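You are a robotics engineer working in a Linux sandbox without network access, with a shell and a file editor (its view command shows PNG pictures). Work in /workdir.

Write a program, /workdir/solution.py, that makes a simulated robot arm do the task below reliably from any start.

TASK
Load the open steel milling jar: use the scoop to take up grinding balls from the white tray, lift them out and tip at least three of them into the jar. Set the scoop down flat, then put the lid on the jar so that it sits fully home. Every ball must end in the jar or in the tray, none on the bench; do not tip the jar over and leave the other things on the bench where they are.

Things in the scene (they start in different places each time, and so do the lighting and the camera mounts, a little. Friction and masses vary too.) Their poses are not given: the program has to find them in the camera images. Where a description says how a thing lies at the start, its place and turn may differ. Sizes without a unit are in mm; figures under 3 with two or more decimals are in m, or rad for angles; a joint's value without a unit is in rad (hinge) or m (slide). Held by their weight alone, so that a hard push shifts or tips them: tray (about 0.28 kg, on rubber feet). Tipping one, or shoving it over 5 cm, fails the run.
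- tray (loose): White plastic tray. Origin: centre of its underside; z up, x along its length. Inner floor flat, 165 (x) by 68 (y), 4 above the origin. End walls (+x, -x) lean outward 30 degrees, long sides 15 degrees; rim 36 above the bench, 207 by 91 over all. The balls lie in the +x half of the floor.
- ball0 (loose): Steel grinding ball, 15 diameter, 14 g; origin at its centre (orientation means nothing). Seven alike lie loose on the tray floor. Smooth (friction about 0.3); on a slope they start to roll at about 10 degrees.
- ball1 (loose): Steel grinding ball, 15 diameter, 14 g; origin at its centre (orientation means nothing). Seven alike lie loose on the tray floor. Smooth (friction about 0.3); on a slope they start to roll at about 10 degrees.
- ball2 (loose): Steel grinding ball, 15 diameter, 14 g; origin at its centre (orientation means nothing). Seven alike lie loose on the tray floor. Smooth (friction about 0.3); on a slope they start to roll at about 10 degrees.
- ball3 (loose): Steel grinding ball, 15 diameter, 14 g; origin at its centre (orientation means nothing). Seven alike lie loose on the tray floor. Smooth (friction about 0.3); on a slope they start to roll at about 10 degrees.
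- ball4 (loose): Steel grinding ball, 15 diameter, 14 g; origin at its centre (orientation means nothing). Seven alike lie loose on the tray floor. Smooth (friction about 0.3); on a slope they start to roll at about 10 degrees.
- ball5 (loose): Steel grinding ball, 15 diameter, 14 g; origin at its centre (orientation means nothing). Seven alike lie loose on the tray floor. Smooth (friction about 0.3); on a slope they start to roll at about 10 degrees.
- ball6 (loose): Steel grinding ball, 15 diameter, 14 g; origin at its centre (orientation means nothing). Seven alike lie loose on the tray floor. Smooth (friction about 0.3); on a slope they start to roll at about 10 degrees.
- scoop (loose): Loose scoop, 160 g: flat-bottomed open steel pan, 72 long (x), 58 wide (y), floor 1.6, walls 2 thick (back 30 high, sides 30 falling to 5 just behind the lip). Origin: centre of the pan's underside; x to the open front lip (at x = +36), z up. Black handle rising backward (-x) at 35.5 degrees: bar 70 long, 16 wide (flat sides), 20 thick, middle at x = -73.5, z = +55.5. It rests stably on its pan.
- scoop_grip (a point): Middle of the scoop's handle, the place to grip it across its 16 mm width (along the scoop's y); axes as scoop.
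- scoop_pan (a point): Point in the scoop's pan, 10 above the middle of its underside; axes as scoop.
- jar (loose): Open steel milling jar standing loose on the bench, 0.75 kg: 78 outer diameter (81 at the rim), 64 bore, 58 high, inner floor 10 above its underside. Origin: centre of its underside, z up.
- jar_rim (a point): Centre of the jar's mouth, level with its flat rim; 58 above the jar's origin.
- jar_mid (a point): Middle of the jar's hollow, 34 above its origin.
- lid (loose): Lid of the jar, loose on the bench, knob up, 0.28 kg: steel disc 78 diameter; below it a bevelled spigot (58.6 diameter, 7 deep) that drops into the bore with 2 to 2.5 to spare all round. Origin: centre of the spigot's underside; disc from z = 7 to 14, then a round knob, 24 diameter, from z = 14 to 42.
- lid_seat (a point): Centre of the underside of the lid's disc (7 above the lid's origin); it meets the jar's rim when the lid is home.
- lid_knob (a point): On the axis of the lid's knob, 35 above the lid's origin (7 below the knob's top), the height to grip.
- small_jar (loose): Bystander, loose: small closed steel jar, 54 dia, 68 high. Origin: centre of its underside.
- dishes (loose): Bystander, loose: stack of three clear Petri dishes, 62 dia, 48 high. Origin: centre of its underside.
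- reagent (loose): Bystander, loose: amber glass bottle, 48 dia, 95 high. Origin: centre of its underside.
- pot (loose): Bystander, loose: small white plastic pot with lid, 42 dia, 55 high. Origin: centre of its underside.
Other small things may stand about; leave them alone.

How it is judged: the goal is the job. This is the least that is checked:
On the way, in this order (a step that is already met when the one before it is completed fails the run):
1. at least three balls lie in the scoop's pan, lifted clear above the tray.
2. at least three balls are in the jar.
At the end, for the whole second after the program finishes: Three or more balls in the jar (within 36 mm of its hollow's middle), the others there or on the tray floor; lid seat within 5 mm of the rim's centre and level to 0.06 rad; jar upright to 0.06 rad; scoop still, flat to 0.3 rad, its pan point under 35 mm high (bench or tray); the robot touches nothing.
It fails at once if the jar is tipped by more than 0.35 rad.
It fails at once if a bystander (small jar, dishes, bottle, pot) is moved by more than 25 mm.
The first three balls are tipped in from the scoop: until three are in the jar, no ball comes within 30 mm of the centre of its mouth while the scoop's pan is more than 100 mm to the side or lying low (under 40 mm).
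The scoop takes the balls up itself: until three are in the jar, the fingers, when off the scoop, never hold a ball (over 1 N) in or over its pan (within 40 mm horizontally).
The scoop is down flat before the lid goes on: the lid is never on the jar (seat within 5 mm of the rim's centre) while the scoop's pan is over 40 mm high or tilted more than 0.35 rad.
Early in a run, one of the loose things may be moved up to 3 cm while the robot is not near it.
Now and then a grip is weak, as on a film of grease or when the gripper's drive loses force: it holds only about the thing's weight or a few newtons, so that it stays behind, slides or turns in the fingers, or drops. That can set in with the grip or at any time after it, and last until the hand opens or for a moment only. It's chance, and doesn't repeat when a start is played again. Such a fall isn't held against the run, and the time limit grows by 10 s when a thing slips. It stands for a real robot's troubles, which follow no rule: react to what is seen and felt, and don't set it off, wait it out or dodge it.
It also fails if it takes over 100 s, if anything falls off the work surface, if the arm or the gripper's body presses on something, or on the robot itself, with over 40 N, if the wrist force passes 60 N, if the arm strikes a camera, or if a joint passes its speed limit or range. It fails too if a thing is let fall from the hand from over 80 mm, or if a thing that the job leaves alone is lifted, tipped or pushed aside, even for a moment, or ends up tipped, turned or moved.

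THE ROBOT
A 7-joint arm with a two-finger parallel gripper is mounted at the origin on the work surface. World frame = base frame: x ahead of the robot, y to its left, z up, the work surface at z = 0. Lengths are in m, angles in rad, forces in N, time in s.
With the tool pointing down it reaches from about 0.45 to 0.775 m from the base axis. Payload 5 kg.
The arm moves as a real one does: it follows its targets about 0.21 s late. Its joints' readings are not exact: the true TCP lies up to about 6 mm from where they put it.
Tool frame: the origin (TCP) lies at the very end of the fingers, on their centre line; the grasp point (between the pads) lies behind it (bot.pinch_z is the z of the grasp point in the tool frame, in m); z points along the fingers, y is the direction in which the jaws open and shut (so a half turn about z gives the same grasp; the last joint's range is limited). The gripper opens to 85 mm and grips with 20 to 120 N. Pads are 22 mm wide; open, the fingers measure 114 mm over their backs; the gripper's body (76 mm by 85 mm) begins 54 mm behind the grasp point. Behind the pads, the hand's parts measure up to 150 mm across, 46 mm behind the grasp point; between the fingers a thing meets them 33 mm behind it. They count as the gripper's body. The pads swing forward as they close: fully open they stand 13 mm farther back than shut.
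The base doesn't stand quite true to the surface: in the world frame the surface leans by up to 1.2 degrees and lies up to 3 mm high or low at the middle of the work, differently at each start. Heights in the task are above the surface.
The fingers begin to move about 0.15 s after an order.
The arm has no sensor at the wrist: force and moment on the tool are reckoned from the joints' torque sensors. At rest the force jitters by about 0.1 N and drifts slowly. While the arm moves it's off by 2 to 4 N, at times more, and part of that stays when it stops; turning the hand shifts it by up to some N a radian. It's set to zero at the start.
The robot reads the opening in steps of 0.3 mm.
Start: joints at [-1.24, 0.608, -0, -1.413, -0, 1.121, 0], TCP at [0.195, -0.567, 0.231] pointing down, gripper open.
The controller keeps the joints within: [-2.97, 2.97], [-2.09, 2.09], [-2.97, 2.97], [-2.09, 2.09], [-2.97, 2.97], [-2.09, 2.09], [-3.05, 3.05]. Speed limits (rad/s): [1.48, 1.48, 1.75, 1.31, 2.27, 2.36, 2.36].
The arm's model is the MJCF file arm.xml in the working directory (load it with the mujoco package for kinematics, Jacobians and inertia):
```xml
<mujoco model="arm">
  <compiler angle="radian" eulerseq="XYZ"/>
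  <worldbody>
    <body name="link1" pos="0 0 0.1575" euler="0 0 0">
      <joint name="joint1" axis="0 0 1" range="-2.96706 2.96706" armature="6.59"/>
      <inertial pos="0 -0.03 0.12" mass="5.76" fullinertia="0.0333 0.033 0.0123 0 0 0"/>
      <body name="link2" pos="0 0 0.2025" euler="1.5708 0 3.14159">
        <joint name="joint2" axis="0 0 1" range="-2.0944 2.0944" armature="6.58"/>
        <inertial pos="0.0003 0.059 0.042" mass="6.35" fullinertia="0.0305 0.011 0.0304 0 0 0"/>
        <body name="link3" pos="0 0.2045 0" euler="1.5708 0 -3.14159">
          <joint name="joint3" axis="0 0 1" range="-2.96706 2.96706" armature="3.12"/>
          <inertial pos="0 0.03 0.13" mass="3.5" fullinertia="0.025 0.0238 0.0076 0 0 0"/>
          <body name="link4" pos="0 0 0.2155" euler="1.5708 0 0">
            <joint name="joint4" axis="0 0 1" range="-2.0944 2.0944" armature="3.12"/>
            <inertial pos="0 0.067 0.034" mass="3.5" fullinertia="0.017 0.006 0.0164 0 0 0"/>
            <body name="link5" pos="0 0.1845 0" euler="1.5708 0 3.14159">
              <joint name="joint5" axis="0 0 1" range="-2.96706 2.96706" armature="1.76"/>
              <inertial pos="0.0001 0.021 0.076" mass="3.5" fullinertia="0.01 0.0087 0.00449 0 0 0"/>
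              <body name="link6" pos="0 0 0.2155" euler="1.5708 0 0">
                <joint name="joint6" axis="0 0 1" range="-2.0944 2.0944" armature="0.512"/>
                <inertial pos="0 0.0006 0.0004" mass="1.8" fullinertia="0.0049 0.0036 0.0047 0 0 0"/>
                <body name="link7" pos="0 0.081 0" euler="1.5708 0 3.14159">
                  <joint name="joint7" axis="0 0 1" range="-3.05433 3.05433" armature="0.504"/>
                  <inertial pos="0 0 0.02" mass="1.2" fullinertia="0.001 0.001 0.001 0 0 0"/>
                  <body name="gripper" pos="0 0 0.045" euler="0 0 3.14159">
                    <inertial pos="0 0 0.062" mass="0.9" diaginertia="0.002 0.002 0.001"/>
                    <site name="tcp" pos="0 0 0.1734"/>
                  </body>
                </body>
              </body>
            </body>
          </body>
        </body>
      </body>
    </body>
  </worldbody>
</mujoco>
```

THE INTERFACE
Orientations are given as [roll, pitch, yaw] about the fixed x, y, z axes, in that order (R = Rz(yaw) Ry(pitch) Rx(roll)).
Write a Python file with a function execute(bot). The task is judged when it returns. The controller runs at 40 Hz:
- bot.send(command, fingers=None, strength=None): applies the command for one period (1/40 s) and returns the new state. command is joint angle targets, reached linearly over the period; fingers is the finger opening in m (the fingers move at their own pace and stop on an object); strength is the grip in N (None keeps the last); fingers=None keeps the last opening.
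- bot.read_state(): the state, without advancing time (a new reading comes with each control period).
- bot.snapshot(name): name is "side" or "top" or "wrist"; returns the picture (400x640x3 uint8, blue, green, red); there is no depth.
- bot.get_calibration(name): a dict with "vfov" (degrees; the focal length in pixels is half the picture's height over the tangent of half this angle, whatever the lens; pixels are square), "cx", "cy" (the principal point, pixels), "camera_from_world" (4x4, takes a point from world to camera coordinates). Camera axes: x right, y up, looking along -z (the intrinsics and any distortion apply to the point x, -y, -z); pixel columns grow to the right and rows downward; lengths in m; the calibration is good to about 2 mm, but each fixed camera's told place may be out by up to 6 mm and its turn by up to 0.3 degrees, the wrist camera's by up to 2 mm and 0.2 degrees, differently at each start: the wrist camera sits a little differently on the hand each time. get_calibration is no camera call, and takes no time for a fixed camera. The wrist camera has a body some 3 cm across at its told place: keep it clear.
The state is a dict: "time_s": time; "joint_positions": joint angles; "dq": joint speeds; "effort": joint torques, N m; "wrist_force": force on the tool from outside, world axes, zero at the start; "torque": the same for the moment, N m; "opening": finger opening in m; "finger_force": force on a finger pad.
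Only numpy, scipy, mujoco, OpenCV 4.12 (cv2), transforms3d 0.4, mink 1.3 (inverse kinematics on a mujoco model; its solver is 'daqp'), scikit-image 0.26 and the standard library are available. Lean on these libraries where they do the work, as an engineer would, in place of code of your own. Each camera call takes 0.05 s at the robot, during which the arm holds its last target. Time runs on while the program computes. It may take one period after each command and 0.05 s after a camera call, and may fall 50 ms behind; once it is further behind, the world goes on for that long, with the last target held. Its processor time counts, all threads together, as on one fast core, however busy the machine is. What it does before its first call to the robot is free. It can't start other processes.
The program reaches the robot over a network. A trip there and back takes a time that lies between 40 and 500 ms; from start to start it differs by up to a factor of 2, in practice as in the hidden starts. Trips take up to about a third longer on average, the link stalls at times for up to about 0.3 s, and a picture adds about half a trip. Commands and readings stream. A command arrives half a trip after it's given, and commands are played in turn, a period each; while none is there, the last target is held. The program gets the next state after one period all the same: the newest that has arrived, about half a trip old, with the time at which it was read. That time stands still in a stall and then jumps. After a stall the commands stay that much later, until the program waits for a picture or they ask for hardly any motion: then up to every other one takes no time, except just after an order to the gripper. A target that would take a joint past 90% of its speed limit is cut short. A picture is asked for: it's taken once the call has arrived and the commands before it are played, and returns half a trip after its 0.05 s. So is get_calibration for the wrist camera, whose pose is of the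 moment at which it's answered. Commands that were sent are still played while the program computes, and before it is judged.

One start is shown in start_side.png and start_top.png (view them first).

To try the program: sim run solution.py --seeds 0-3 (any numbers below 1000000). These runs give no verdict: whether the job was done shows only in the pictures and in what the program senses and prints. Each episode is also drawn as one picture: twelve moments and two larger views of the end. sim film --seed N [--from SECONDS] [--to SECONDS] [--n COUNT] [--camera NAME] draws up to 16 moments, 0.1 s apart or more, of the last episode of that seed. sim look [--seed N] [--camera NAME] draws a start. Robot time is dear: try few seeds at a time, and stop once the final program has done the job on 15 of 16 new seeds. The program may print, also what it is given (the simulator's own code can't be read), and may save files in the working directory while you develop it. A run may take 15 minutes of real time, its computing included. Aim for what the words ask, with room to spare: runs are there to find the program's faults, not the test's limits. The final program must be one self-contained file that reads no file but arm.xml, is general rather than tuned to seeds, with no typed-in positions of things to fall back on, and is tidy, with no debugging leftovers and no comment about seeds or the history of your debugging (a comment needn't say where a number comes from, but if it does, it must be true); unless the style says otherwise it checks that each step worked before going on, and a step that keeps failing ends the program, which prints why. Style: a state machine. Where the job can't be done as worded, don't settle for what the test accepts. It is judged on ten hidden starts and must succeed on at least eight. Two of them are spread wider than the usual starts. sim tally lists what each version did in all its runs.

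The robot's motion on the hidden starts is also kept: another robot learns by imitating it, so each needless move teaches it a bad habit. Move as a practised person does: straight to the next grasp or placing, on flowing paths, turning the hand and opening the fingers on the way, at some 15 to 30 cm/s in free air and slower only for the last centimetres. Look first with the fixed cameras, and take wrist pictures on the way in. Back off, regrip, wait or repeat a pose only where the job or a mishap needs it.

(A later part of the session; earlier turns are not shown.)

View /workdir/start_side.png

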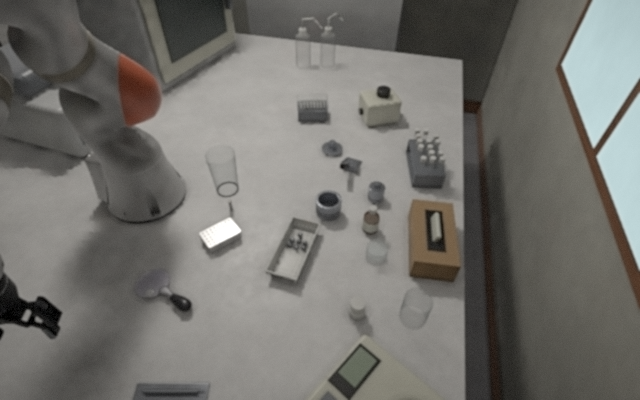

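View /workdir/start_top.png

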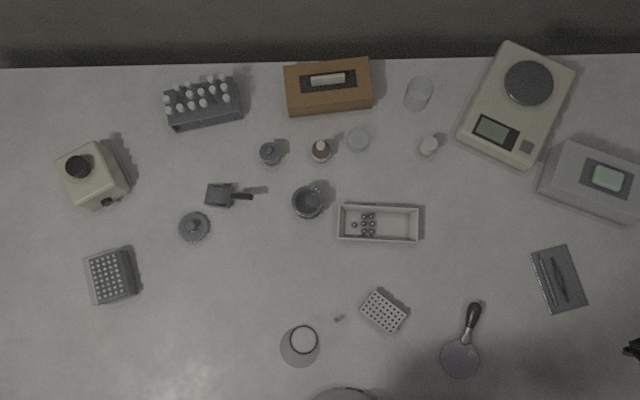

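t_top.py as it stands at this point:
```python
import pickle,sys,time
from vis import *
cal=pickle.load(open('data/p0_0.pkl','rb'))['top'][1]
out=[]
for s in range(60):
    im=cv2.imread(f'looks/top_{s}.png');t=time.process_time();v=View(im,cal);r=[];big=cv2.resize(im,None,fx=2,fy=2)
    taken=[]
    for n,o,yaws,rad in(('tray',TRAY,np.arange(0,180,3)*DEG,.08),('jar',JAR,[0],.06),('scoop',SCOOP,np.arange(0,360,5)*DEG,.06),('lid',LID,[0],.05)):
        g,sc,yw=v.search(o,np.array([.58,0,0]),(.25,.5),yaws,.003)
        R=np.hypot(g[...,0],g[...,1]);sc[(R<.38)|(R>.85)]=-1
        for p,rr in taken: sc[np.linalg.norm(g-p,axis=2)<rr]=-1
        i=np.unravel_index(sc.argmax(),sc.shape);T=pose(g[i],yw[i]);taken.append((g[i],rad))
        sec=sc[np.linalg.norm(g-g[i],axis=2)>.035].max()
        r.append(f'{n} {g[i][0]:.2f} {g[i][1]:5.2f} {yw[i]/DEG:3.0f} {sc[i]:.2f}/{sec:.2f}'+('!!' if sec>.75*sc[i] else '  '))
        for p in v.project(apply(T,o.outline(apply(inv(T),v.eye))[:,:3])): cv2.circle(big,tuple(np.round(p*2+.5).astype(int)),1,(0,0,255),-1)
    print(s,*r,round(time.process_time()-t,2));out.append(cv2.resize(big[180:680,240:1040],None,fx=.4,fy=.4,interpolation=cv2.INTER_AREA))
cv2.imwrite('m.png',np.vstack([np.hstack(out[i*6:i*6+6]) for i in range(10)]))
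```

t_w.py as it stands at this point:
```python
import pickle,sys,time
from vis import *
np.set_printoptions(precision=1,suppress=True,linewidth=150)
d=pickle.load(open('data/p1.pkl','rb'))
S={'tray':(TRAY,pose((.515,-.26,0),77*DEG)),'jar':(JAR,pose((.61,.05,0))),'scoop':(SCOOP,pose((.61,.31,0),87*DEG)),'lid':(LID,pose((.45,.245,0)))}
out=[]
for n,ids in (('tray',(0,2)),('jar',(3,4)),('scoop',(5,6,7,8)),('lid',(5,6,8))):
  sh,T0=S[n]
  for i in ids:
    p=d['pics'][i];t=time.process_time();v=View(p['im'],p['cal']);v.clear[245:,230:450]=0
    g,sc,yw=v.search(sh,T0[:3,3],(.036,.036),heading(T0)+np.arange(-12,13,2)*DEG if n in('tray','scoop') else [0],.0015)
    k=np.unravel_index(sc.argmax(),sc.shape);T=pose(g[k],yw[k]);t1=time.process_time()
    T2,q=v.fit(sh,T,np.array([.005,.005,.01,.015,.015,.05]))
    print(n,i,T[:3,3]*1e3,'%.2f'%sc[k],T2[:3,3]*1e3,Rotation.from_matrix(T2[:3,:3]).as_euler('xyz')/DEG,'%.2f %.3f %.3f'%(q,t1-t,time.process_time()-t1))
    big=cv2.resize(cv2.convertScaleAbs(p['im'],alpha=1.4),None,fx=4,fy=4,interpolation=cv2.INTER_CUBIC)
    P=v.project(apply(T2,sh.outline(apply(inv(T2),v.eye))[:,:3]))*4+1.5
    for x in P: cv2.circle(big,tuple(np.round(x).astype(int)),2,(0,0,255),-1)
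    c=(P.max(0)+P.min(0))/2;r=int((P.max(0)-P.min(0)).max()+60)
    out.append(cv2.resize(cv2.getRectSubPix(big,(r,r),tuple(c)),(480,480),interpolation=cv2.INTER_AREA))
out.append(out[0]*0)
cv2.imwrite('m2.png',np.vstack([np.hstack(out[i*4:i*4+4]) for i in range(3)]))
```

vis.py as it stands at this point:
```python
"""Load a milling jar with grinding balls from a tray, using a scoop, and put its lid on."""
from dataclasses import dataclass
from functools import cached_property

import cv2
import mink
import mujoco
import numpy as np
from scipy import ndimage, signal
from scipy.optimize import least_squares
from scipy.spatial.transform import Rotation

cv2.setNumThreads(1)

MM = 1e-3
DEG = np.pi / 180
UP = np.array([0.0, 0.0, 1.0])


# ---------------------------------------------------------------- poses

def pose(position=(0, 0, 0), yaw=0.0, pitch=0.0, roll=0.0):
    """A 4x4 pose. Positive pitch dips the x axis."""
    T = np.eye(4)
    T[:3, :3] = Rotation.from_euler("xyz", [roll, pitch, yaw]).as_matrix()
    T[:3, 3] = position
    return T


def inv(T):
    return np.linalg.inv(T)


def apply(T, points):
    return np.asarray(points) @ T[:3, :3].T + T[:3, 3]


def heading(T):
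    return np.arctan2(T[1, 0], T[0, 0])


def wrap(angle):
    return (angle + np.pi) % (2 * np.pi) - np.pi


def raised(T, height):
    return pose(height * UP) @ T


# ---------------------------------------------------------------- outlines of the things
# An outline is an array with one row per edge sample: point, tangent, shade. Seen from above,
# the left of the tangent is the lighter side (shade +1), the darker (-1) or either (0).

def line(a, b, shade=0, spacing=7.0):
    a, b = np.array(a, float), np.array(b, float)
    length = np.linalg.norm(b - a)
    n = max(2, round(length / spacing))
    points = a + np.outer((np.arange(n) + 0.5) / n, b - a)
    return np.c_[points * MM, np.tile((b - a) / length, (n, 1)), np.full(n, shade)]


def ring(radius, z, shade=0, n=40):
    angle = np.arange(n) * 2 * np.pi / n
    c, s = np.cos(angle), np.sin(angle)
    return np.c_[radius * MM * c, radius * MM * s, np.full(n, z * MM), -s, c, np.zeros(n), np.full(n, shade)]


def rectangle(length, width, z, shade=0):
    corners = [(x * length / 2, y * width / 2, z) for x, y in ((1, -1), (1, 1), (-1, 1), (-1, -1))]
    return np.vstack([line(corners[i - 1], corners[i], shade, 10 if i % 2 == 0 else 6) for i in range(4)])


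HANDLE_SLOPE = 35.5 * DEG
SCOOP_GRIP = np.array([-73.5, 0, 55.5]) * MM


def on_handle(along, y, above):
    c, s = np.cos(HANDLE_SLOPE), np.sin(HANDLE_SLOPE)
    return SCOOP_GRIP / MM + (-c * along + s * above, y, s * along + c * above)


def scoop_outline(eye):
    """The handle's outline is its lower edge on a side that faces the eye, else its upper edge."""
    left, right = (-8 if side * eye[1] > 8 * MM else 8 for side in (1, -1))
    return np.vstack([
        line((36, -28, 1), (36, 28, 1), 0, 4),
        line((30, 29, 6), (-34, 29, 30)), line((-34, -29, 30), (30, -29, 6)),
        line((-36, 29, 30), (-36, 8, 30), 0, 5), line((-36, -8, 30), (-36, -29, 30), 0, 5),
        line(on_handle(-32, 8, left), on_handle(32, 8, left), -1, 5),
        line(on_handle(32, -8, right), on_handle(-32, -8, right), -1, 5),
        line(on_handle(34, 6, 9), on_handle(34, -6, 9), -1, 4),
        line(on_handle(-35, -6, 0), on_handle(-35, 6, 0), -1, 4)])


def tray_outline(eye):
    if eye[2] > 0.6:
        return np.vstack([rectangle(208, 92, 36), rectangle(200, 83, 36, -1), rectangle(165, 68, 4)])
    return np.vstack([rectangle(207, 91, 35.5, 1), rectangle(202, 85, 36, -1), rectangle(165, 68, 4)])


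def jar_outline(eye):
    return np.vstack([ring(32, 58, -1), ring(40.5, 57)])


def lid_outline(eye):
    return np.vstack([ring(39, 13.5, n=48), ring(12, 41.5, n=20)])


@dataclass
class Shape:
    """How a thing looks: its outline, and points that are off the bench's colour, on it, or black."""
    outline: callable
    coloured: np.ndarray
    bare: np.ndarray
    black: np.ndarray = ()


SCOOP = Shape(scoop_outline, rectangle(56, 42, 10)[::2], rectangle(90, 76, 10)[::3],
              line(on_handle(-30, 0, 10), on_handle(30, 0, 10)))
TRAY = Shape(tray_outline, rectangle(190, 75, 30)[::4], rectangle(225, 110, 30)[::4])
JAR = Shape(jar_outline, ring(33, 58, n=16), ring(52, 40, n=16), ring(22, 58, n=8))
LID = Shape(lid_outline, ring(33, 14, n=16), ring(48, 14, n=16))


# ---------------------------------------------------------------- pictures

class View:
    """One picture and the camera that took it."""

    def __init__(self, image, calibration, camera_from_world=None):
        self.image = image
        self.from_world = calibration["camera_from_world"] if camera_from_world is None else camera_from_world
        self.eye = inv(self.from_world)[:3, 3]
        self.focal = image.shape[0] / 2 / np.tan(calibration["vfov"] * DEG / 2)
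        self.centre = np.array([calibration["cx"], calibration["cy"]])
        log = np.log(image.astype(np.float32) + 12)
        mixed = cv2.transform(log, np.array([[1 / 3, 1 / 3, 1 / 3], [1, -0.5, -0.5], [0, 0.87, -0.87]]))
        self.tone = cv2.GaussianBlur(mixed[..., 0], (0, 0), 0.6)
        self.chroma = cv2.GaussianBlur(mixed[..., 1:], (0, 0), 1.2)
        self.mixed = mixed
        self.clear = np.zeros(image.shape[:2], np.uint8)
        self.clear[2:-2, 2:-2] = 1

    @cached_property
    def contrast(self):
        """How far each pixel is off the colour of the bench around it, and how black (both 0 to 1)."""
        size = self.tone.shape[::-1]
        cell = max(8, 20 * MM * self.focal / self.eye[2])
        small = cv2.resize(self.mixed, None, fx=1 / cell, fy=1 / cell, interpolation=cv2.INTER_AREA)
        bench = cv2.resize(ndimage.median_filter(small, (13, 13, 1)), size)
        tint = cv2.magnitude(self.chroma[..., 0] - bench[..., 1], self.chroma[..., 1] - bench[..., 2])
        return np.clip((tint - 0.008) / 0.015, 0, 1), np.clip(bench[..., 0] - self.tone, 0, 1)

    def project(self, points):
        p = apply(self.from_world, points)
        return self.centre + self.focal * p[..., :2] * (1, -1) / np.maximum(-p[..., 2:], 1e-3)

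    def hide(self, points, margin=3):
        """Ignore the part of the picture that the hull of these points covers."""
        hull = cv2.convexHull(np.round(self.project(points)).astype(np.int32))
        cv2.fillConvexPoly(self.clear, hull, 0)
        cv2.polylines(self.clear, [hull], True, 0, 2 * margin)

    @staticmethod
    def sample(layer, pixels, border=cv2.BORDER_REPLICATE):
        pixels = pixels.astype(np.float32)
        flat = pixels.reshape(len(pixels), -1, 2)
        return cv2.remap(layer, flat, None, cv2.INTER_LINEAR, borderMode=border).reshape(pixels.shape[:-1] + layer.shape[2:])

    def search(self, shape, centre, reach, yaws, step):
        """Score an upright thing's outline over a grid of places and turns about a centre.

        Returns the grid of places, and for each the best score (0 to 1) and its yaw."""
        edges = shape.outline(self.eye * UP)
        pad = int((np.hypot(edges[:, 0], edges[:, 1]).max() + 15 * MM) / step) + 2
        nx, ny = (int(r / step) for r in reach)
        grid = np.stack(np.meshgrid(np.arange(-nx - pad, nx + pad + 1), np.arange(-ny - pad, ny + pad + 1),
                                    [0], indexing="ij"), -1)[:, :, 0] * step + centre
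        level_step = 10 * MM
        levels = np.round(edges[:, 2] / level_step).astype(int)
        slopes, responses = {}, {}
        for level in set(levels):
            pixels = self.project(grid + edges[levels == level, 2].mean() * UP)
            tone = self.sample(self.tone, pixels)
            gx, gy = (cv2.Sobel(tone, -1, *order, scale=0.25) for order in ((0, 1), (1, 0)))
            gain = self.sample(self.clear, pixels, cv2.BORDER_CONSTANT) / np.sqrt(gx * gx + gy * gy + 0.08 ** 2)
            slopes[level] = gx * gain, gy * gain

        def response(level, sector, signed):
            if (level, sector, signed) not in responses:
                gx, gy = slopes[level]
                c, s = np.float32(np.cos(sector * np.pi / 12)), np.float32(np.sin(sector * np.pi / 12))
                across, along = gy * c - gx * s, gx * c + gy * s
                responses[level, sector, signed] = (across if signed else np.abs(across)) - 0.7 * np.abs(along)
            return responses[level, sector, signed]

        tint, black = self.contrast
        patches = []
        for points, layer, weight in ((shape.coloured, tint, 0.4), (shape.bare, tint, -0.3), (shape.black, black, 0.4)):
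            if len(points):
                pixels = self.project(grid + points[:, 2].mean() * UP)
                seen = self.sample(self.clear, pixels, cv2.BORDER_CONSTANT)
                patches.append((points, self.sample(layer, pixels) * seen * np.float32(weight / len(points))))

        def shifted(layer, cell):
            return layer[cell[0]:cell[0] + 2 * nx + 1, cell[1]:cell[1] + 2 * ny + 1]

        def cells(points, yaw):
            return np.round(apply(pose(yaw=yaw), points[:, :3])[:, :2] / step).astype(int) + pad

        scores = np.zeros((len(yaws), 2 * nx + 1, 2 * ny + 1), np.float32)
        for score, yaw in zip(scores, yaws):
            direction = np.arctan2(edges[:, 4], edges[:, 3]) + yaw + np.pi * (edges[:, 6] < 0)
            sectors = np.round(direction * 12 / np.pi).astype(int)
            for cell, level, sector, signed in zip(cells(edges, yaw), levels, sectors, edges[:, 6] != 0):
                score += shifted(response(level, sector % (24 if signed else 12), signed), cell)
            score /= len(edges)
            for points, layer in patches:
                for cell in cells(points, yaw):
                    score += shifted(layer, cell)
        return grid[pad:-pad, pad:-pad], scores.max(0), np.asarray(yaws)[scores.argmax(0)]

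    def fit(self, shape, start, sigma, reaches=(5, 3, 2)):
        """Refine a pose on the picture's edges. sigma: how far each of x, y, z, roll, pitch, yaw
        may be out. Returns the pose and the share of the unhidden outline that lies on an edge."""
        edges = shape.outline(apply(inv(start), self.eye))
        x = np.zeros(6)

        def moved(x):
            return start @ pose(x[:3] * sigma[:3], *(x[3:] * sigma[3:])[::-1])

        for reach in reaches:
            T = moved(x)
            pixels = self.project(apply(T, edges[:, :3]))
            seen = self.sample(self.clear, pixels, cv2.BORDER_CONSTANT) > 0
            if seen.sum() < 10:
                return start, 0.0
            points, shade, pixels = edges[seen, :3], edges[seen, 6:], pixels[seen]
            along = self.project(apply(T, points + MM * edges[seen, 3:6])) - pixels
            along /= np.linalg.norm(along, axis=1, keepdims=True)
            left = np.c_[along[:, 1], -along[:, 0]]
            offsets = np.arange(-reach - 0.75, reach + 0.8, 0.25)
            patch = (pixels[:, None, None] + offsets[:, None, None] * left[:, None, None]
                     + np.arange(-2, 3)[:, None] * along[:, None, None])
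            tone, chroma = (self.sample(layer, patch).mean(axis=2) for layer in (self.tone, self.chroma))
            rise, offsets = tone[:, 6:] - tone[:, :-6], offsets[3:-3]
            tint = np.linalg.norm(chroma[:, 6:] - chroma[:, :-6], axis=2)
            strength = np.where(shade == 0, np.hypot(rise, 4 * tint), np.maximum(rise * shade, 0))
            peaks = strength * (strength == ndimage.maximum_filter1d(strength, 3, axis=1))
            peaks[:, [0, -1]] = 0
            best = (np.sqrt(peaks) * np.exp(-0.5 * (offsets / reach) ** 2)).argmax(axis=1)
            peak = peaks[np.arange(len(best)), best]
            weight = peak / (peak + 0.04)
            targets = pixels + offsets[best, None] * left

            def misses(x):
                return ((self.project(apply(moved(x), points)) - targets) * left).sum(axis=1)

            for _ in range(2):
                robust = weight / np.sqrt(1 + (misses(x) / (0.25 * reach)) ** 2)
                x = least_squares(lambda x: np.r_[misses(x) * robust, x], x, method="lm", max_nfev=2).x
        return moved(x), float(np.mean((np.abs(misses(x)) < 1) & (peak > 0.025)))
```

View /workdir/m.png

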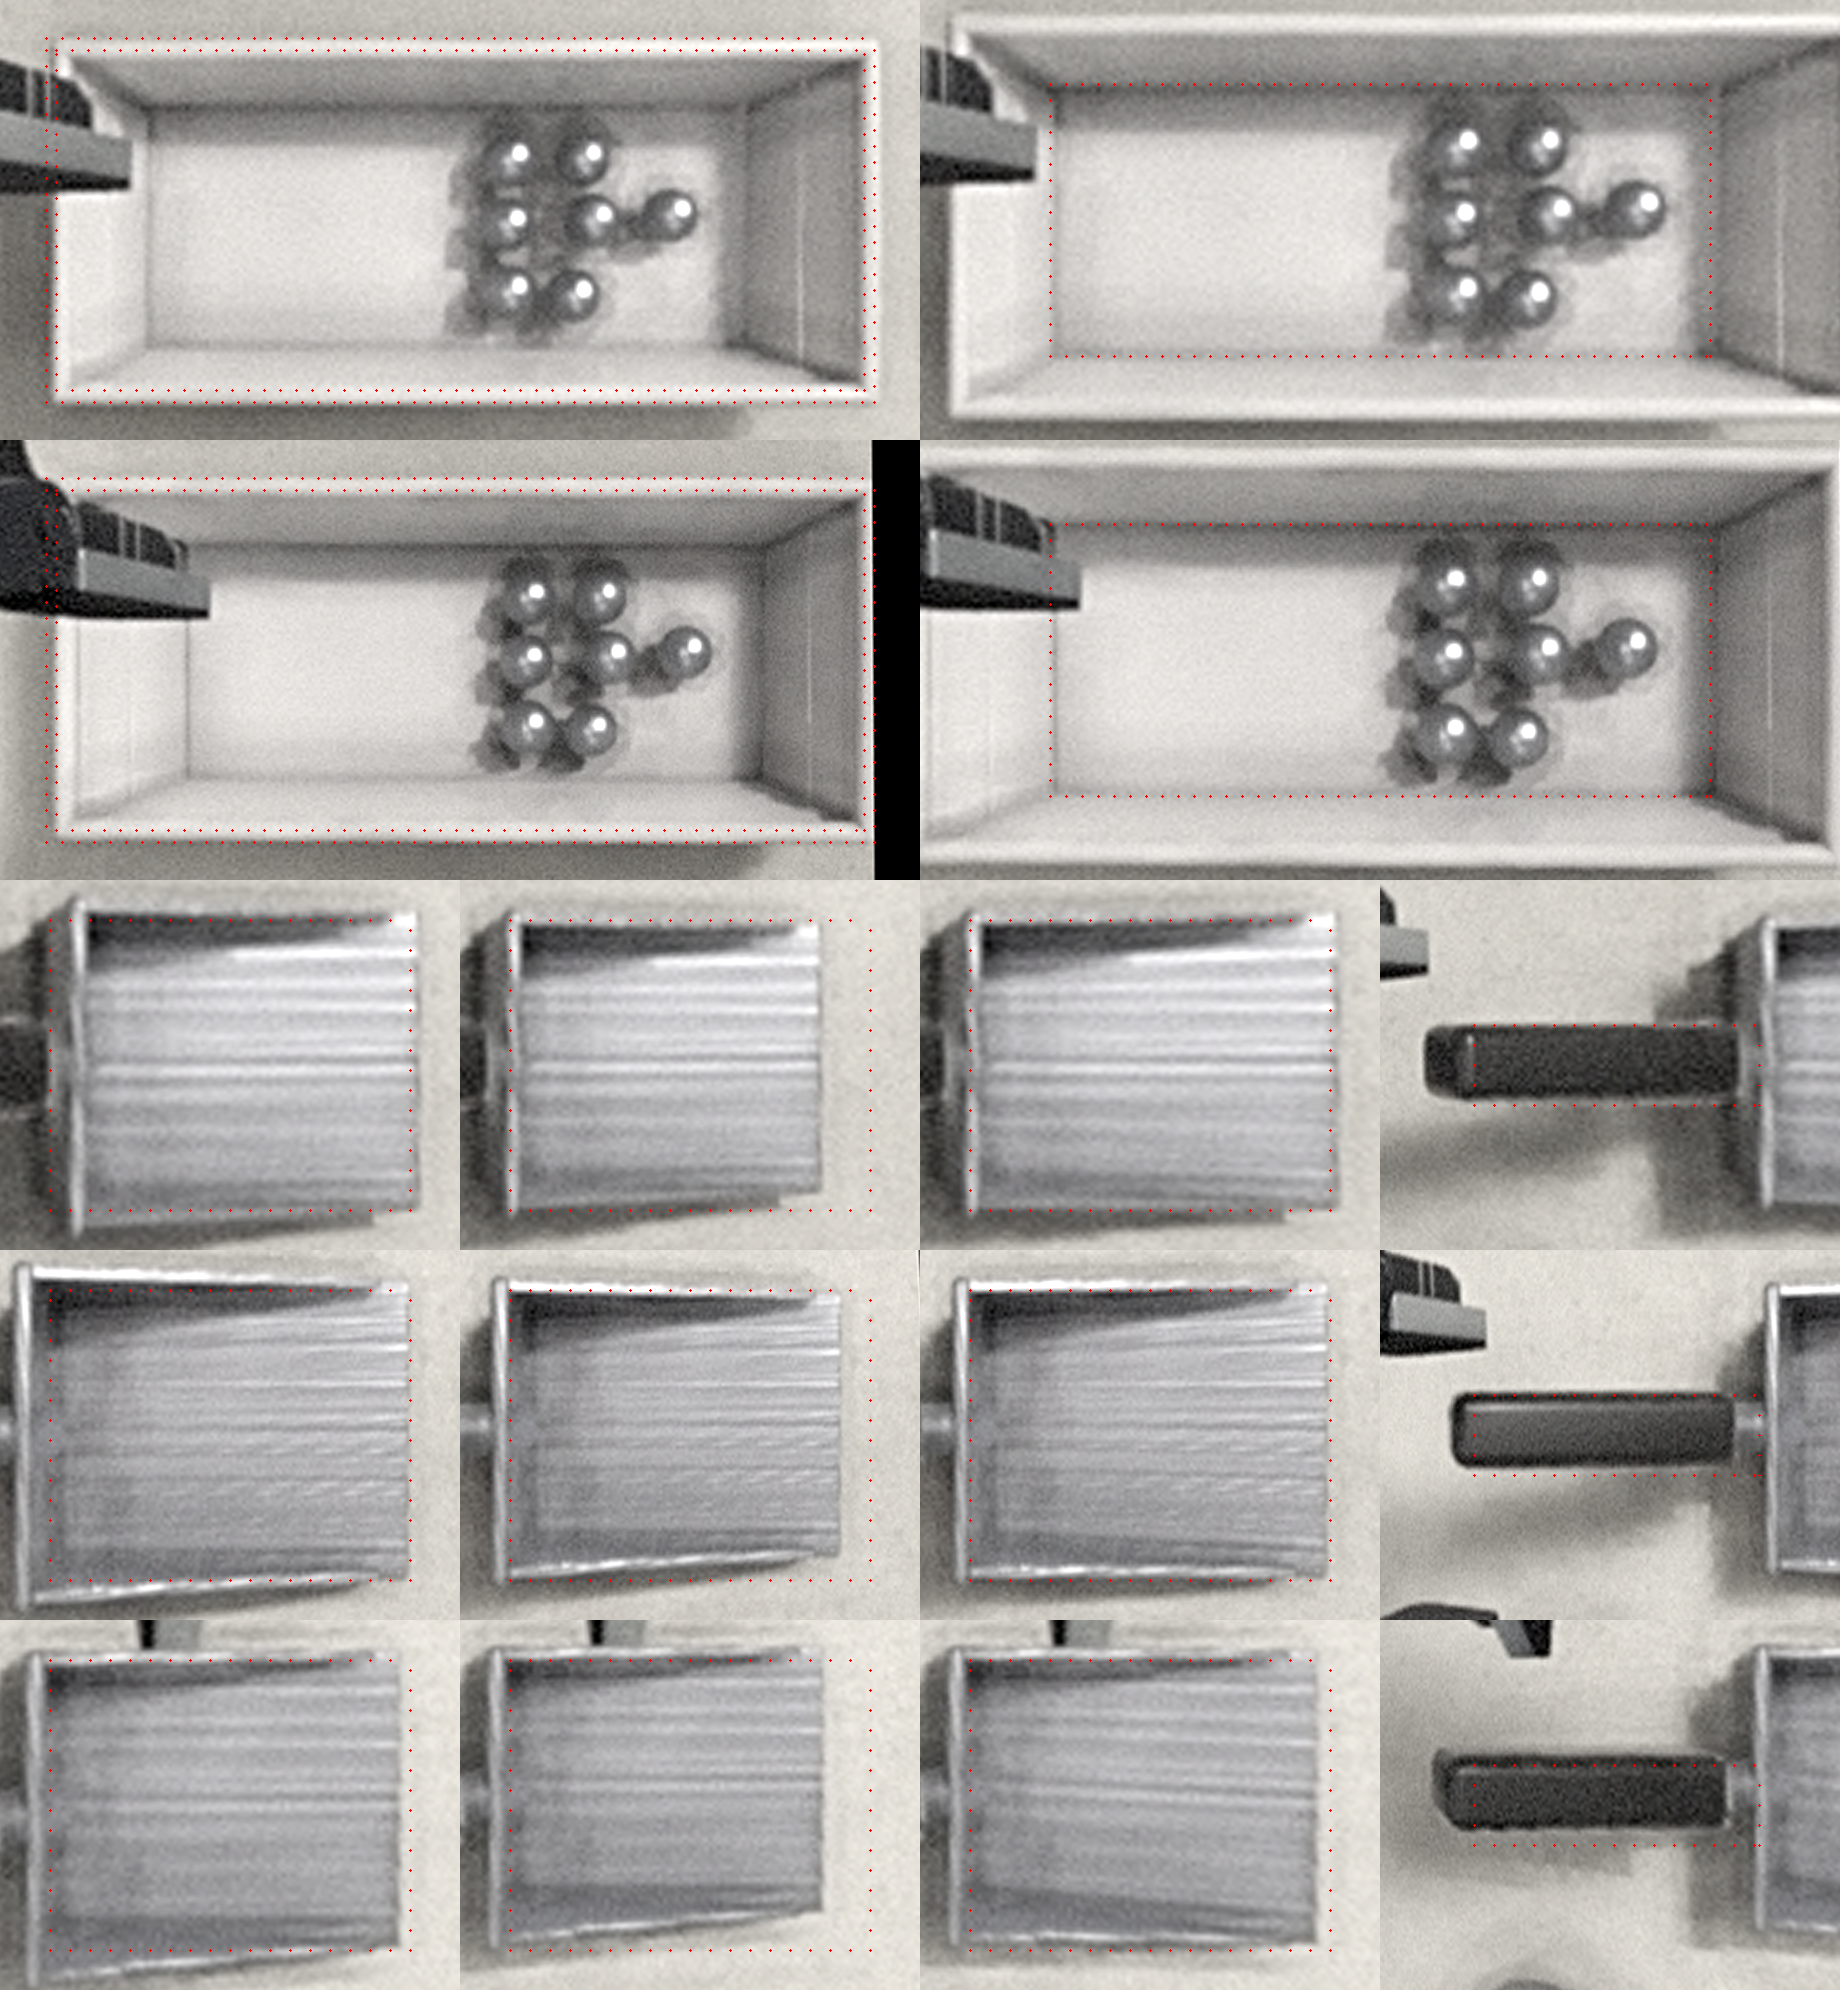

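```bash
cd /workdir; python - <<'E'
s=open('vis.py').read()
a=s.index("def scoop_outline");b=s.index("def jar_outline")
s=s[:a]+'''def scoop_outline(eye):
    """The handle's outline is its lower edge on a side that faces the eye, else its upper edge."""
    left, right = (-7 if side * eye[1] > 8 * MM else 7 for side in (1, -1))
    edges = [line((36, -28, 1), (36, 28, 1), 0, 4),
             line((28, 30.2, 6), (-34, 30.2, 29)), line((-34, -30.2, 29), (28, -30.2, 6)),
             line((-38.2, 28, 30), (-38.2, 9, 30), 0, 5), line((-38.2, -9, 30), (-38.2, -28, 30), 0, 5),
             line(on_handle(-30, 8, left), on_handle(30, 8, left), -1, 5),
             line(on_handle(30, -8, right), on_handle(-30, -8, right), -1, 5)]
    if eye[2] < FAR:
        edges += [line((20, 27.8, 9), (-32, 27.8, 28.5), -1), line((-32, -27.8, 28.5), (20, -27.8, 9), -1),
                  line((-35.6, 25, 30), (-35.6, -25, 30), -1)]
    return np.vstack(edges)


def tray_outline(eye):
    if eye[2] > FAR:
        return np.vstack([rectangle(208, 92, 34), rectangle(197, 81, 34, -1), rectangle(165, 68, 4)])
    return np.vstack([rectangle(207, 91, 34), rectangle(198.4, 82.4, 34, -1), rectangle(165, 68, 4)])


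'''+s[b:]
s=s.replace("HANDLE_SLOPE = 35.5","FAR = 0.6    # from farther than this, thin rims blur into one edge\nHANDLE_SLOPE = 35.5")
s=s.replace("TRAY = Shape(tray_outline, rectangle(190, 75, 30)[::4], rectangle(225, 110, 30)[::4])","TRAY = Shape(tray_outline)")
s=s.replace("    coloured: np.ndarray\n    bare: np.ndarray\n","    coloured: np.ndarray = ()\n    bare: np.ndarray = ()\n")
open('vis.py','w').write(s)
E
python t_top.py | cut -c1-42 | paste - - - ; python t_w.py
cat > arm.py <<'E'


# ---------------------------------------------------------------- the arm

PERIOD = 1 / 40
SPEED_LIMITS = np.array([1.48, 1.48, 1.75, 1.31, 2.27, 2.36, 2.36])
LEAD = 0.11        # s that targets run ahead, to offset part of the arm's lag
BLEND = 0.45       # s over which a path's corners, start and stop are rounded
TURN_RATE = 1.2    # rad/s
SHOULDER = np.array([0, 0, 0.36])
WRIST_HEIGHT = 0.281
FAST, CARRY, NEAR, FINE, FEEL = 0.28, 0.2, 0.1, 0.05, 0.008    # m/s


class Arm:
    """Moves the hand and takes pictures. The hand's frame is at the grasp point, with z up the
    fingers and x toward the wrist camera; the jaws close along y."""

    def __init__(self, bot):
        self.bot = bot
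        model = mujoco.MjModel.from_xml_path("arm.xml")
        self.commanded, self.measured = mink.Configuration(model), mink.Configuration(model)
        self.tool_task = mink.FrameTask("tcp", "site", 1.0, 0.5, lm_damping=1e-3)
        self.elbow_task = mink.PostureTask(model, [0, 0, 0.02, 0, 0, 0, 0])
        self.elbow_task.set_target(np.zeros(7))
        self.limits = [mink.ConfigurationLimit(model, min_distance_from_limits=0.03)]
        self.hand_in_tcp = pose((0, 0, bot.pinch_z), roll=np.pi)
        self.lens = bot.get_calibration("wrist")
        self.state = bot.read_state()
        self.commanded.update(self.state["joint_positions"])
        self.last_sent = self.commanded.q
        self.camera_from_hand = self.lens["camera_from_world"] @ self.hand
        self.fingers, self.strength = self.state["opening"], None

    def hand_at(self, configuration):
        return configuration.get_transform_frame_to_world("tcp", "site").as_matrix() @ self.hand_in_tcp

    @property
    def hand(self):
        self.measured.update(self.state["joint_positions"])
        return self.hand_at(self.measured)

    @property
    def target(self):
        return self.hand_at(self.commanded)

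    @staticmethod
    def in_reach(hand):
        return 0.42 < np.linalg.norm(apply(hand, WRIST_HEIGHT * UP) - SHOULDER) < 0.805

    def send(self, q):
        """Send joint targets, over several periods if one would be too fast."""
        start = self.last_sent
        n = max(1, int(np.ceil(np.max(np.abs(q - start) / (0.8 * SPEED_LIMITS * PERIOD)))))
        for i in range(1, n + 1):
            self.state = self.bot.send(start + (q - start) * i / n, self.fingers, self.strength)
        self.last_sent = q

    def hold(self, seconds=PERIOD):
        for _ in range(round(seconds / PERIOD)):
            self.send(self.commanded.q)

    def step(self, hand):
        before = self.commanded.q
        self.tool_task.set_target(mink.SE3.from_matrix(hand @ inv(self.hand_in_tcp)))
        for _ in range(2):
            self.commanded.integrate_inplace(mink.solve_ik(
                self.commanded, [self.tool_task, self.elbow_task], 1.0, "daqp", 1e-6, limits=self.limits), 1.0)
        q = self.commanded.q
        self.send(q + (q - before) * LEAD / PERIOD)

    def move(self, legs, frame=np.eye(4), until=None):
        """Take a frame fixed to the hand through (pose, speed) legs without stopping between them.
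        until(leg) is asked each period; returns True if it ended the move."""
        def coordinates(T):
            roll, pitch, yaw = Rotation.from_matrix(T[:3, :3]).as_euler("xyz")
            bearing = np.arctan2(T[1, 3], T[0, 3])
            return np.r_[T[:3, 3], bearing + wrap(yaw - bearing), pitch, roll]

        knots = np.array([coordinates(T) for T in [self.target @ frame] + [T for T, _ in legs]])
        durations = [max(np.linalg.norm(d[:3]) / speed, np.linalg.norm(d[3:]) / min(TURN_RATE, 12 * speed), PERIOD)
                     for d, (_, speed) in zip(np.diff(knots, axis=0), legs)]
        times = np.r_[0, np.cumsum(durations)]
        clock = np.arange(-BLEND / 2 + 2 * PERIOD, times[-1] + BLEND / 2, PERIOD)
        window = signal.windows.hann(round(BLEND / PERIOD) + 1)
        path = np.array([np.interp(clock, times, column) for column in knots.T]).T
        path = ndimage.convolve1d(path, window / window.sum(), axis=0, mode="nearest")
        for t, point in zip(clock, path):
            self.step(pose(point[:3], *point[3:]) @ inv(frame))
            if until and until(np.searchsorted(times[1:-1], t)):
                return True
        self.hold()
        return False

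    def settle(self):
        for _ in range(60):
            if np.abs(self.state["joint_positions"] - self.commanded.q).max() < 0.002:
                return
            self.hold()

    def set_fingers(self, opening, strength=None):
        self.fingers, self.strength = opening, strength

    def wait_for_fingers(self):
        """Wait until the fingers have reached their opening or stopped on something."""
        openings = []
        for _ in range(100):
            self.hold()
            openings.append(self.state["opening"])
            if abs(openings[-1] - self.fingers) < 2 * MM:
                break
            if self.state["finger_force"] > 0.3 and len(openings) > 4 and np.ptp(openings[-4:]) < 0.4 * MM:
                break
        return openings[-1]

    def look(self):
        """A wrist picture, with the fingers masked out."""
        self.settle()
        image = self.bot.snapshot("wrist")
        self.state = self.bot.read_state()
        hand = self.hand
        view = View(image, self.lens, self.camera_from_hand @ inv(hand))
        gap = self.state["opening"] / MM / 2
        for side in (1, -1):
            finger = [(x, side * (gap + y), z) for x in (-12, 12) for y, z in ((0, -20), (9, -20), (0, 20), (16, 0))]
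            linkage = [(x, side * y, z) for x in (-20, 20) for y, z in ((gap, 15), (gap + 24, 15), (0, 55), (78, 55))]
            for part in (finger, linkage):
                view.hide(apply(hand, np.array(part) * MM))
        return view

    def survey(self, name):
        view = View(self.bot.snapshot(name), self.bot.get_calibration(name))
        self.state = self.bot.read_state()
        return view
E
cat > dev.py <<'E'
import pickle, os, time, traceback, numpy as np
class Rec:
    def __init__(s,bot): s.b=bot; s.log=[]; s.pics=[]; s.cal={}; s.pinch_z=bot.pinch_z; s.notes=[]
    def send(s,q,f=None,st=None):
        r=s.b.send(q,f,st); s.log.append((np.array(q),f,r)); return r
    def read_state(s): return s.b.read_state()
    def snapshot(s,n):
        im=s.b.snapshot(n); s.pics.append((n,im,s.b.read_state(),len(s.log))); return im
    def get_calibration(s,n):
        c=s.b.get_calibration(n); s.cal.setdefault(n,(c,s.b.read_state())); return c
def execute(bot):
    import sys,types
    mod=types.ModuleType('sol');sys.modules['sol']=mod;ns=mod.__dict__
    exec(compile(open('build.py').read(),'build.py','exec'),ns)
    r=Rec(bot)
    fit=ns['View'].fit
    def myfit(v,shape,start,*a,**k):
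        T,q=fit(v,shape,start,*a,**k)
        name=[n for n in('SCOOP','TRAY','JAR','LID') if ns[n] is shape]
        idx=[i for i,p in enumerate(r.pics) if p[1] is v.image][0]
        r.notes.append((idx,name[0] if name else '',start,T,q,v.from_world,np.packbits(v.clear)))
        return T,q
    ns['View'].fit=myfit
    if os.path.exists('hook.py'): exec(open('hook.py').read(),ns)
    try: ns['execute'](r)
    except Exception: traceback.print_exc(file=sys.stdout)
    n=len([f for f in os.listdir('data') if f.startswith('r')])
    while True:
        try: f=open(f'data/r{n}.pkl','xb');break
        except FileExistsError: n+=1
    pickle.dump(dict(log=r.log,pics=r.pics,cal=r.cal,notes=r.notes),f);f.close();print('saved',n)
E
cat > job0.py <<'E'

LIP = pose((36 * MM, 0, 0))
def sig(xy,z,tilt,yaw): return np.array([xy*MM,xy*MM,z*MM,tilt*DEG,tilt*DEG,yaw*DEG])
def fmt(T): return np.round(T[:3,3]*1e3,1),np.round(Rotation.from_matrix(T[:3,:3]).as_euler('xyz')/DEG,1)
def locate(v,shape,T,turn,reach=.04):
    g,sc,yw=v.search(shape,T[:3,3],(reach,reach),heading(T)+np.arange(-turn,turn+1,2)*DEG,.0015)
    k=np.unravel_index(sc.argmax(),sc.shape)
    T,q=v.fit(shape,pose(g[k],yw[k]),sig(5,8,.5,3));print('  loc',sc[k],q,*fmt(T));return T
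PAN=np.array([(x,y,z) for y in(-31,31) for x,z in((37,0),(37,5),(-39,31),(-39,0))])*MM
def execute(bot):
    arm=Arm(bot); v=arm.survey('top'); P={};taken=[]
    for n,o,yaws,rad in(('tray',TRAY,np.arange(0,180,3)*DEG,.08),('jar',JAR,[0],.06),('scoop',SCOOP,np.arange(0,360,5)*DEG,.06),('lid',LID,[0],.05)):
        g,sc,yw=v.search(o,np.array([.58,0,0]),(.25,.5),yaws,.003)
        R=np.hypot(g[...,0],g[...,1]);sc[(R<.38)|(R>.8)]=-1
        for p,rr in taken: sc[np.linalg.norm(g-p,axis=2)<rr]=-1
        i=np.unravel_index(sc.argmax(),sc.shape);taken.append((g[i],rad))
        P[n],q=v.fit(o,pose(g[i],yw[i]),sig(5,.1,.01,3),(2,1.5));print(n,q,*fmt(P[n]))
    grip=pose(SCOOP_GRIP,pitch=-15*DEG)@pose((0,0,5*MM))
    arm.set_fingers(.045)
    mid=pose((.55,-.1,.2),.7,-.1)
    arm.move([(mid,FAST),(P['scoop']@grip@pose((0,0,.08)),FAST)])
    S=locate(arm.look(),SCOOP,P['scoop'],12);S=pose(S[:3,3],heading(S))
    arm.move([(S@grip@pose((0,0,.02)),NEAR),(S@grip,FINE)])
    arm.set_fingers(0,60);print(arm.wait_for_fingers(),arm.state);arm.survey('top')
    held=inv(grip)
    arm.move([(raised(S,.06),NEAR)],held)
    def inhand(v):
        T,q=v.fit(SCOOP,arm.hand@held,sig(3,3,3,1));print('  held',q,*fmt(grip@inv(arm.hand)@T));return inv(arm.hand)@T
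    held=inhand(arm.look())
    Y=P['tray']
    def at(x,z,p): return Y@pose((x*MM,0,z*MM),pitch=p*DEG)
    arm.move([(raised(S@LIP,.12),FAST),(at(130,120,0),FAST),(at(60,62,0),CARRY)],held@LIP)
    v=arm.look();held=inhand(v);v.hide(apply(arm.hand@held,PAN));Y=locate(v,TRAY,Y,8)
    Y=pose(Y[:3,3],heading(Y))
    arm.move([(at(0,42,10),CARRY),(at(-6,12,6),NEAR)],held@LIP)
    F=[]
    def u(leg):
        F.append(arm.state['wrist_force'][2]);return len(F)>20 and np.mean(F[-2:])-np.mean(F[12:20])>5
    print('touch',arm.move([(at(-6,-3,6),.005)],held@LIP,u),arm.state['time_s'])
    z=(inv(Y)@arm.hand@held@LIP)[2,3]/MM;print(z);z+=.5
    arm.move([(at(-6,z,6),FINE)],held@LIP);inhand(arm.look())
    arm.move([(at(60,z,6),.06),(at(82,z,6),.03)],held@LIP);inhand(arm.look())
    arm.move([(at(82+15,z+26,-17),.04),(at(90,100,-17),NEAR)],held@LIP)
    v=arm.look();held=inhand(v)
    J=P['jar'];yaw=heading(Y)
    def aj(x,z,p): return pose(J[:3,3],yaw)@pose((x*MM,0,(58+z)*MM),pitch=p*DEG)
    arm.move([(aj(-45,55,-17),CARRY)],held@LIP)
    v=arm.look();held=inhand(v);v.hide(apply(arm.hand@held,PAN));J=locate(v,JAR,J,0)
    arm.move([(aj(-14,16,-3),NEAR),(aj(-12,6,6),FINE),(aj(-12,6,28),.02)],held@LIP)
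    arm.hold(.3);v=arm.look();inhand(v)
    arm.move([(aj(-12,55,15),CARRY),(raised(S@LIP,.1),FAST),(raised(S@LIP,.015),CARRY),(raised(S@LIP,.0),.03)],held@LIP)
    arm.settle();arm.set_fingers(.05);arm.survey('top');arm.wait_for_fingers()
    L=pose(P['lid'][:3,3],heading(S));g=pose((0,0,.039))
    arm.move([(arm.target@pose((0,0,.07)),CARRY),(raised(L@g,.09),FAST)])
    L=pose(locate(arm.look(),LID,L,0)[:3,3],heading(S))
    arm.move([(raised(L@g,.02),NEAR),(L@g,FINE)])
    arm.set_fingers(0,60);print(arm.wait_for_fingers());held=inv(g)
    J=pose(J[:3,3],heading(S))
    arm.move([(raised(L,.115),CARRY),(raised(J,.115),FAST)],held)
    v=arm.look();T,q=v.fit(LID,arm.hand@held,sig(3,3,1,.1));held=inv(arm.hand)@T;print('lid held',q,*fmt(held))
    held=pose(held[:3,3])
    v.hide(apply(T,np.vstack([ring(39,7),ring(39,14)])[:,:3]));T,q=v.fit(JAR,J,sig(3,2,.3,.1));print('jar',q,*fmt(T));J=pose(T[:3,3],heading(S))
    arm.move([(raised(J,.064),NEAR)],held)
    F.clear();print('touch',arm.move([(raised(J,.046),.008)],held,u),arm.state['time_s'],fmt(inv(J)@arm.hand@held))
    arm.set_fingers(.05);arm.wait_for_fingers()
    arm.move([(raised(arm.target,.07),CARRY)])
    locate(arm.look(),LID,raised(J,.051),0,.01)
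E
cat vis.py arm.py job0.py > build.py; sim run dev.py --seeds 0
```

```text
0 tray 0.51 -0.25  75 0.55/0.34   jar 0.61	1 tray 0.48 -0.27 102 0.49/0.28   jar 0.65	2 tray 0.61 -0.17  75 0.45/0.42!! jar 0.52
3 tray 0.57 -0.15  93 0.50/0.32   jar 0.58	4 tray 0.63 -0.24  78 0.41/0.31!! jar 0.45	5 tray 0.53 -0.03  84 0.49/0.42!! jar 0.70
6 tray 0.45 -0.19  84 0.39/0.32!! jar 0.46	7 tray 0.51 -0.26  81 0.49/0.36   jar 0.51	8 tray 0.45 -0.24  96 0.42/0.38!! jar 0.45
9 tray 0.44 -0.27  99 0.44/0.30   jar 0.60	10 tray 0.65 -0.23  78 0.46/0.26   jar 0.6	11 tray 0.58 -0.20  78 0.37/0.27   jar 0.4
12 tray 0.51 -0.07  81 0.45/0.40!! jar 0.7	13 tray 0.57 -0.13  84 0.43/0.26   jar 0.5	14 tray 0.69 -0.08  99 0.43/0.36!! jar 0.5
15 tray 0.48 -0.23  75 0.49/0.32   jar 0.6	16 tray 0.56 -0.28  87 0.53/0.32   jar 0.5	17 tray 0.43 -0.25  84 0.48/0.36!! jar 0.5
18 tray 0.50 -0.24  75 0.40/0.28   jar 0.5	19 tray 0.52 -0.26  78 0.46/0.46!! jar 0.5	20 tray 0.48 -0.13  93 0.39/0.31!! jar 0.6
21 tray 0.56 -0.20  78 0.44/0.41!! jar 0.4	22 tray 0.48 -0.19  96 0.52/0.35   jar 0.5	23 tray 0.62 -0.24  78 0.44/0.33!! jar 0.6
24 tray 0.55 -0.26  87 0.54/0.31   jar 0.5	25 tray 0.56 -0.27  87 0.50/0.38!! jar 0.5	26 tray 0.46 -0.07  93 0.40/0.26   jar 0.5
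27 tray 0.53 -0.16  84 0.49/0.32   jar 0.4	28 tray 0.55 -0.04  75 0.50/0.43!! jar 0.6	29 tray 0.61 -0.07  84 0.55/0.36   jar 0.5
30 tray 0.43 -0.20  93 0.58/0.40   jar 0.5	31 tray 0.62 -0.17  87 0.45/0.44!! jar 0.6	32 tray 0.60 -0.22  84 0.47/0.32   jar 0.6
33 tray 0.51 -0.26  81 0.66/0.36   jar 0.5	34 tray 0.46 -0.18  93 0.43/0.34!! jar 0.5	35 tray 0.59 -0.22 102 0.45/0.28   jar 0.5
36 tray 0.61 -0.12  87 0.46/0.33   jar 0.4	37 tray 0.59 -0.28  96 0.52/0.30   jar 0.5	38 tray 0.44 -0.21  93 0.49/0.42!! jar 0.6
39 tray 0.45 -0.21  84 0.48/0.32   jar 0.5	40 tray 0.63 -0.27  78 0.43/0.33!! jar 0.5	41 tray 0.53 -0.19  99 0.58/0.29   jar 0.6
42 tray 0.62 -0.16  93 0.54/0.40   jar 0.4	43 tray 0.62 -0.25  99 0.57/0.36   jar 0.5	44 tray 0.56 -0.20 105 0.51/0.31   jar 0.4
45 tray 0.49 -0.29  99 0.52/0.28   jar 0.5	46 tray 0.48 -0.14  93 0.39/0.29!! jar 0.6	47 tray 0.67 -0.18  81 0.51/0.32   jar 0.6
48 tray 0.44 -0.23  93 0.59/0.36   jar 0.6	49 tray 0.62 -0.28  93 0.50/0.31   jar 0.6	50 tray 0.48 -0.14 102 0.56/0.32   jar 0.5
51 tray 0.44 -0.18  81 0.48/0.37!! jar 0.5	52 tray 0.63 -0.13  75 0.46/0.44!! jar 0.5	53 tray 0.46 -0.16 102 0.47/0.29   jar 0.6
54 tray 0.47 -0.13  93 0.40/0.26   jar 0.6	55 tray 0.59 -0.19  81 0.40/0.25   jar 0.5	56 tray 0.61 -0.20  96 0.40/0.32!! jar 0.6
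57 tray 0.60 -0.30  84 0.46/0.30   jar 0.5	58 tray 0.41 -0.24  81 0.39/0.25   jar 0.6	59 tray 0.48 -0.26  84 0.45/0.38!! jar 0.5
tray 0 [ 515.  -249.5    0. ] 0.57 [ 514.7 -251.4    2.2] [-0.1  0.1 77.1] 0.88 0.059 0.025
tray 2 [ 513.5 -252.5    0. ] 0.48 [ 514.  -252.2    1.6] [-0.3  0.2 76.9] 0.83 0.052 0.022
jar 3 [604.   51.5   0. ] 1.41 [603.5  50.    5.3] [ 0.2 -0.1  0. ] 0.95 0.028 0.016
jar 4 [604.   48.5   0. ] 1.37 [604.1  49.5   0.5] [-0.2 -0.1 -0. ] 0.68 0.025 0.016
scoop 5 [611.5 328.    0. ] 1.29 [611.3 328.6  -3.7] [ 0.2 -0.5 86.9] 0.62 0.072 0.018
scoop 6 [610.  326.5   0. ] 1.40 [610.6 325.4  -1.5] [ 0.1 -1.1 87.2] 0.91 0.069 0.018
scoop 7 [610. 325.   0.] 1.49 [610.2 324.5  -1.6] [ 0.1 -0.7 86.4] 0.81 0.072 0.016
scoop 8 [608.5 326.5   0. ] 0.96 [608.2 325.5   2.9] [-0.7  0.  86.6] 0.56 0.072 0.017
lid 5 [435. 242.   0.] 1.05 [437.7 241.6   3.5] [ 0.3  0.2 -0. ] 0.88 0.024 0.016
lid 6 [432. 239.   0.] 1.02 [435.7 240.2   3. ] [ 0.6 -0.4  0. ] 0.72 0.021 0.015
lid 8 [439.5 240.5   0. ] 0.99 [439.1 239.4  -0.9] [ 0.2  0.1 -0. ] 0.84 0.022 0.015
seed 0: ran (42.84 s, 0.8 s of it while the program computed)
  peaks (forces smoothed over 0.04 s; joint_speed as a share of its limit): {'wrist_N': 51.54, 'joint_speed': 0.55}
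  printed:
    tray 0.8041237113402062 [ 515.2 -254.3   -0. ] [ 0.  -0.  75.7]
    jar 0.975 [608.3  45.9  -0. ] [ 0. -0. -0.]
    scoop 0.78125 [609.3 309.5   0. ] [ 0.  -0.  85.8]
    lid 0.9264705882352942 [448.4 242.3  -0. ] [ 0. -0. -0.]
      loc 1.3733417 0.7126436781609196 [6.107e+02 3.268e+02 3.000e-01] [-0.1 -0.3 86.9]
    0.015300000000000001 {'time_s': 7.1833, 'joint_positions': array([ 2.89666742e-01,  9.40100633e-01,  4.31726439e-05, -1.39165244e+00,
            3.64210166e-01,  7.53211860e-01, -1.48627896e+00]), 'dq': array([ 2.40720877e-04,  1.19115470e-04,  1.17287510e-04, -1.43272188e-04,
            2.78584091e-04,  5.14341901e-05, -1.57270968e-04]), 'effort': array([  4.01383717, -70.70385907,   4.7178989 ,  24.30166693,
             2.64735764,  -2.04078378,   0.62460883]), 'wrist_force': array([ -6.1905836 , -11.39490395,  -0.06906706]), 'torque': array([-2.11191813,  0.95883546,  0.86126269]), 'finger_force': 60.85549235343933, 'opening': 0.015300000000000001}
      held 0.7761194029850746 [ 0.3 -0.9 -1.1] [-0.2  0.7 -0.2]
      held 0.8181818181818182 [-0.7 -0.9 -0.7] [-0.3 -1.3 -0.1]
      loc 0.3598974 0.845360824742268 [ 514.5 -251.2    1.4] [-0.   0.  76.9]
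    touch False 16.525
    -2.83277894639443
      held 0.8636363636363636 [-0.5 -0.8 -0. ] [ 0.1 -2.1  0.1]
      held 0.8636363636363636 [-0.6 -0.8  0.2] [ 0.3 -2.3 -0.2]
      held 0.9090909090909091 [-0.6 -0.7 -1.7] [ 0.1 -1.5  0.2]
      held 0.8787878787878788 [-0.6 -0.6 -1.6] [ 0.3 -1.4  0. ]
      loc 0.8267836 0.9387755102040817 [604.   51.    3.2] [ 0.1 -0.  -0. ]
      held 0.8333333333333334 [-1.8 -1.  -1.1] [ 0.3 -2.2 -0.1]
      loc 1.0507107 0.8484848484848485 [438.9 240.7   2.6] [ 0.1 -0.2 86.8]
    0.02142
    lid held 0.9 [  0.7  -0.6 -37. ] [ 0.2 -0.7 -0. ]
    jar 0.7241379310344828 [602.8  50.5   3.3] [-0.  -0.  86.9]
    touch True 40.1667 (array([-0. ,  0.1, 50.3]), array([ 0.,  0., -0.]))
      loc 0.99427545 0.7164179104477612 [602.5  52.8  55.7] [ 0.1 -0.  86.9]
    saved 0
seed 0 drawn, picture: /workdir/pics/film_3_0.png
1 run
```

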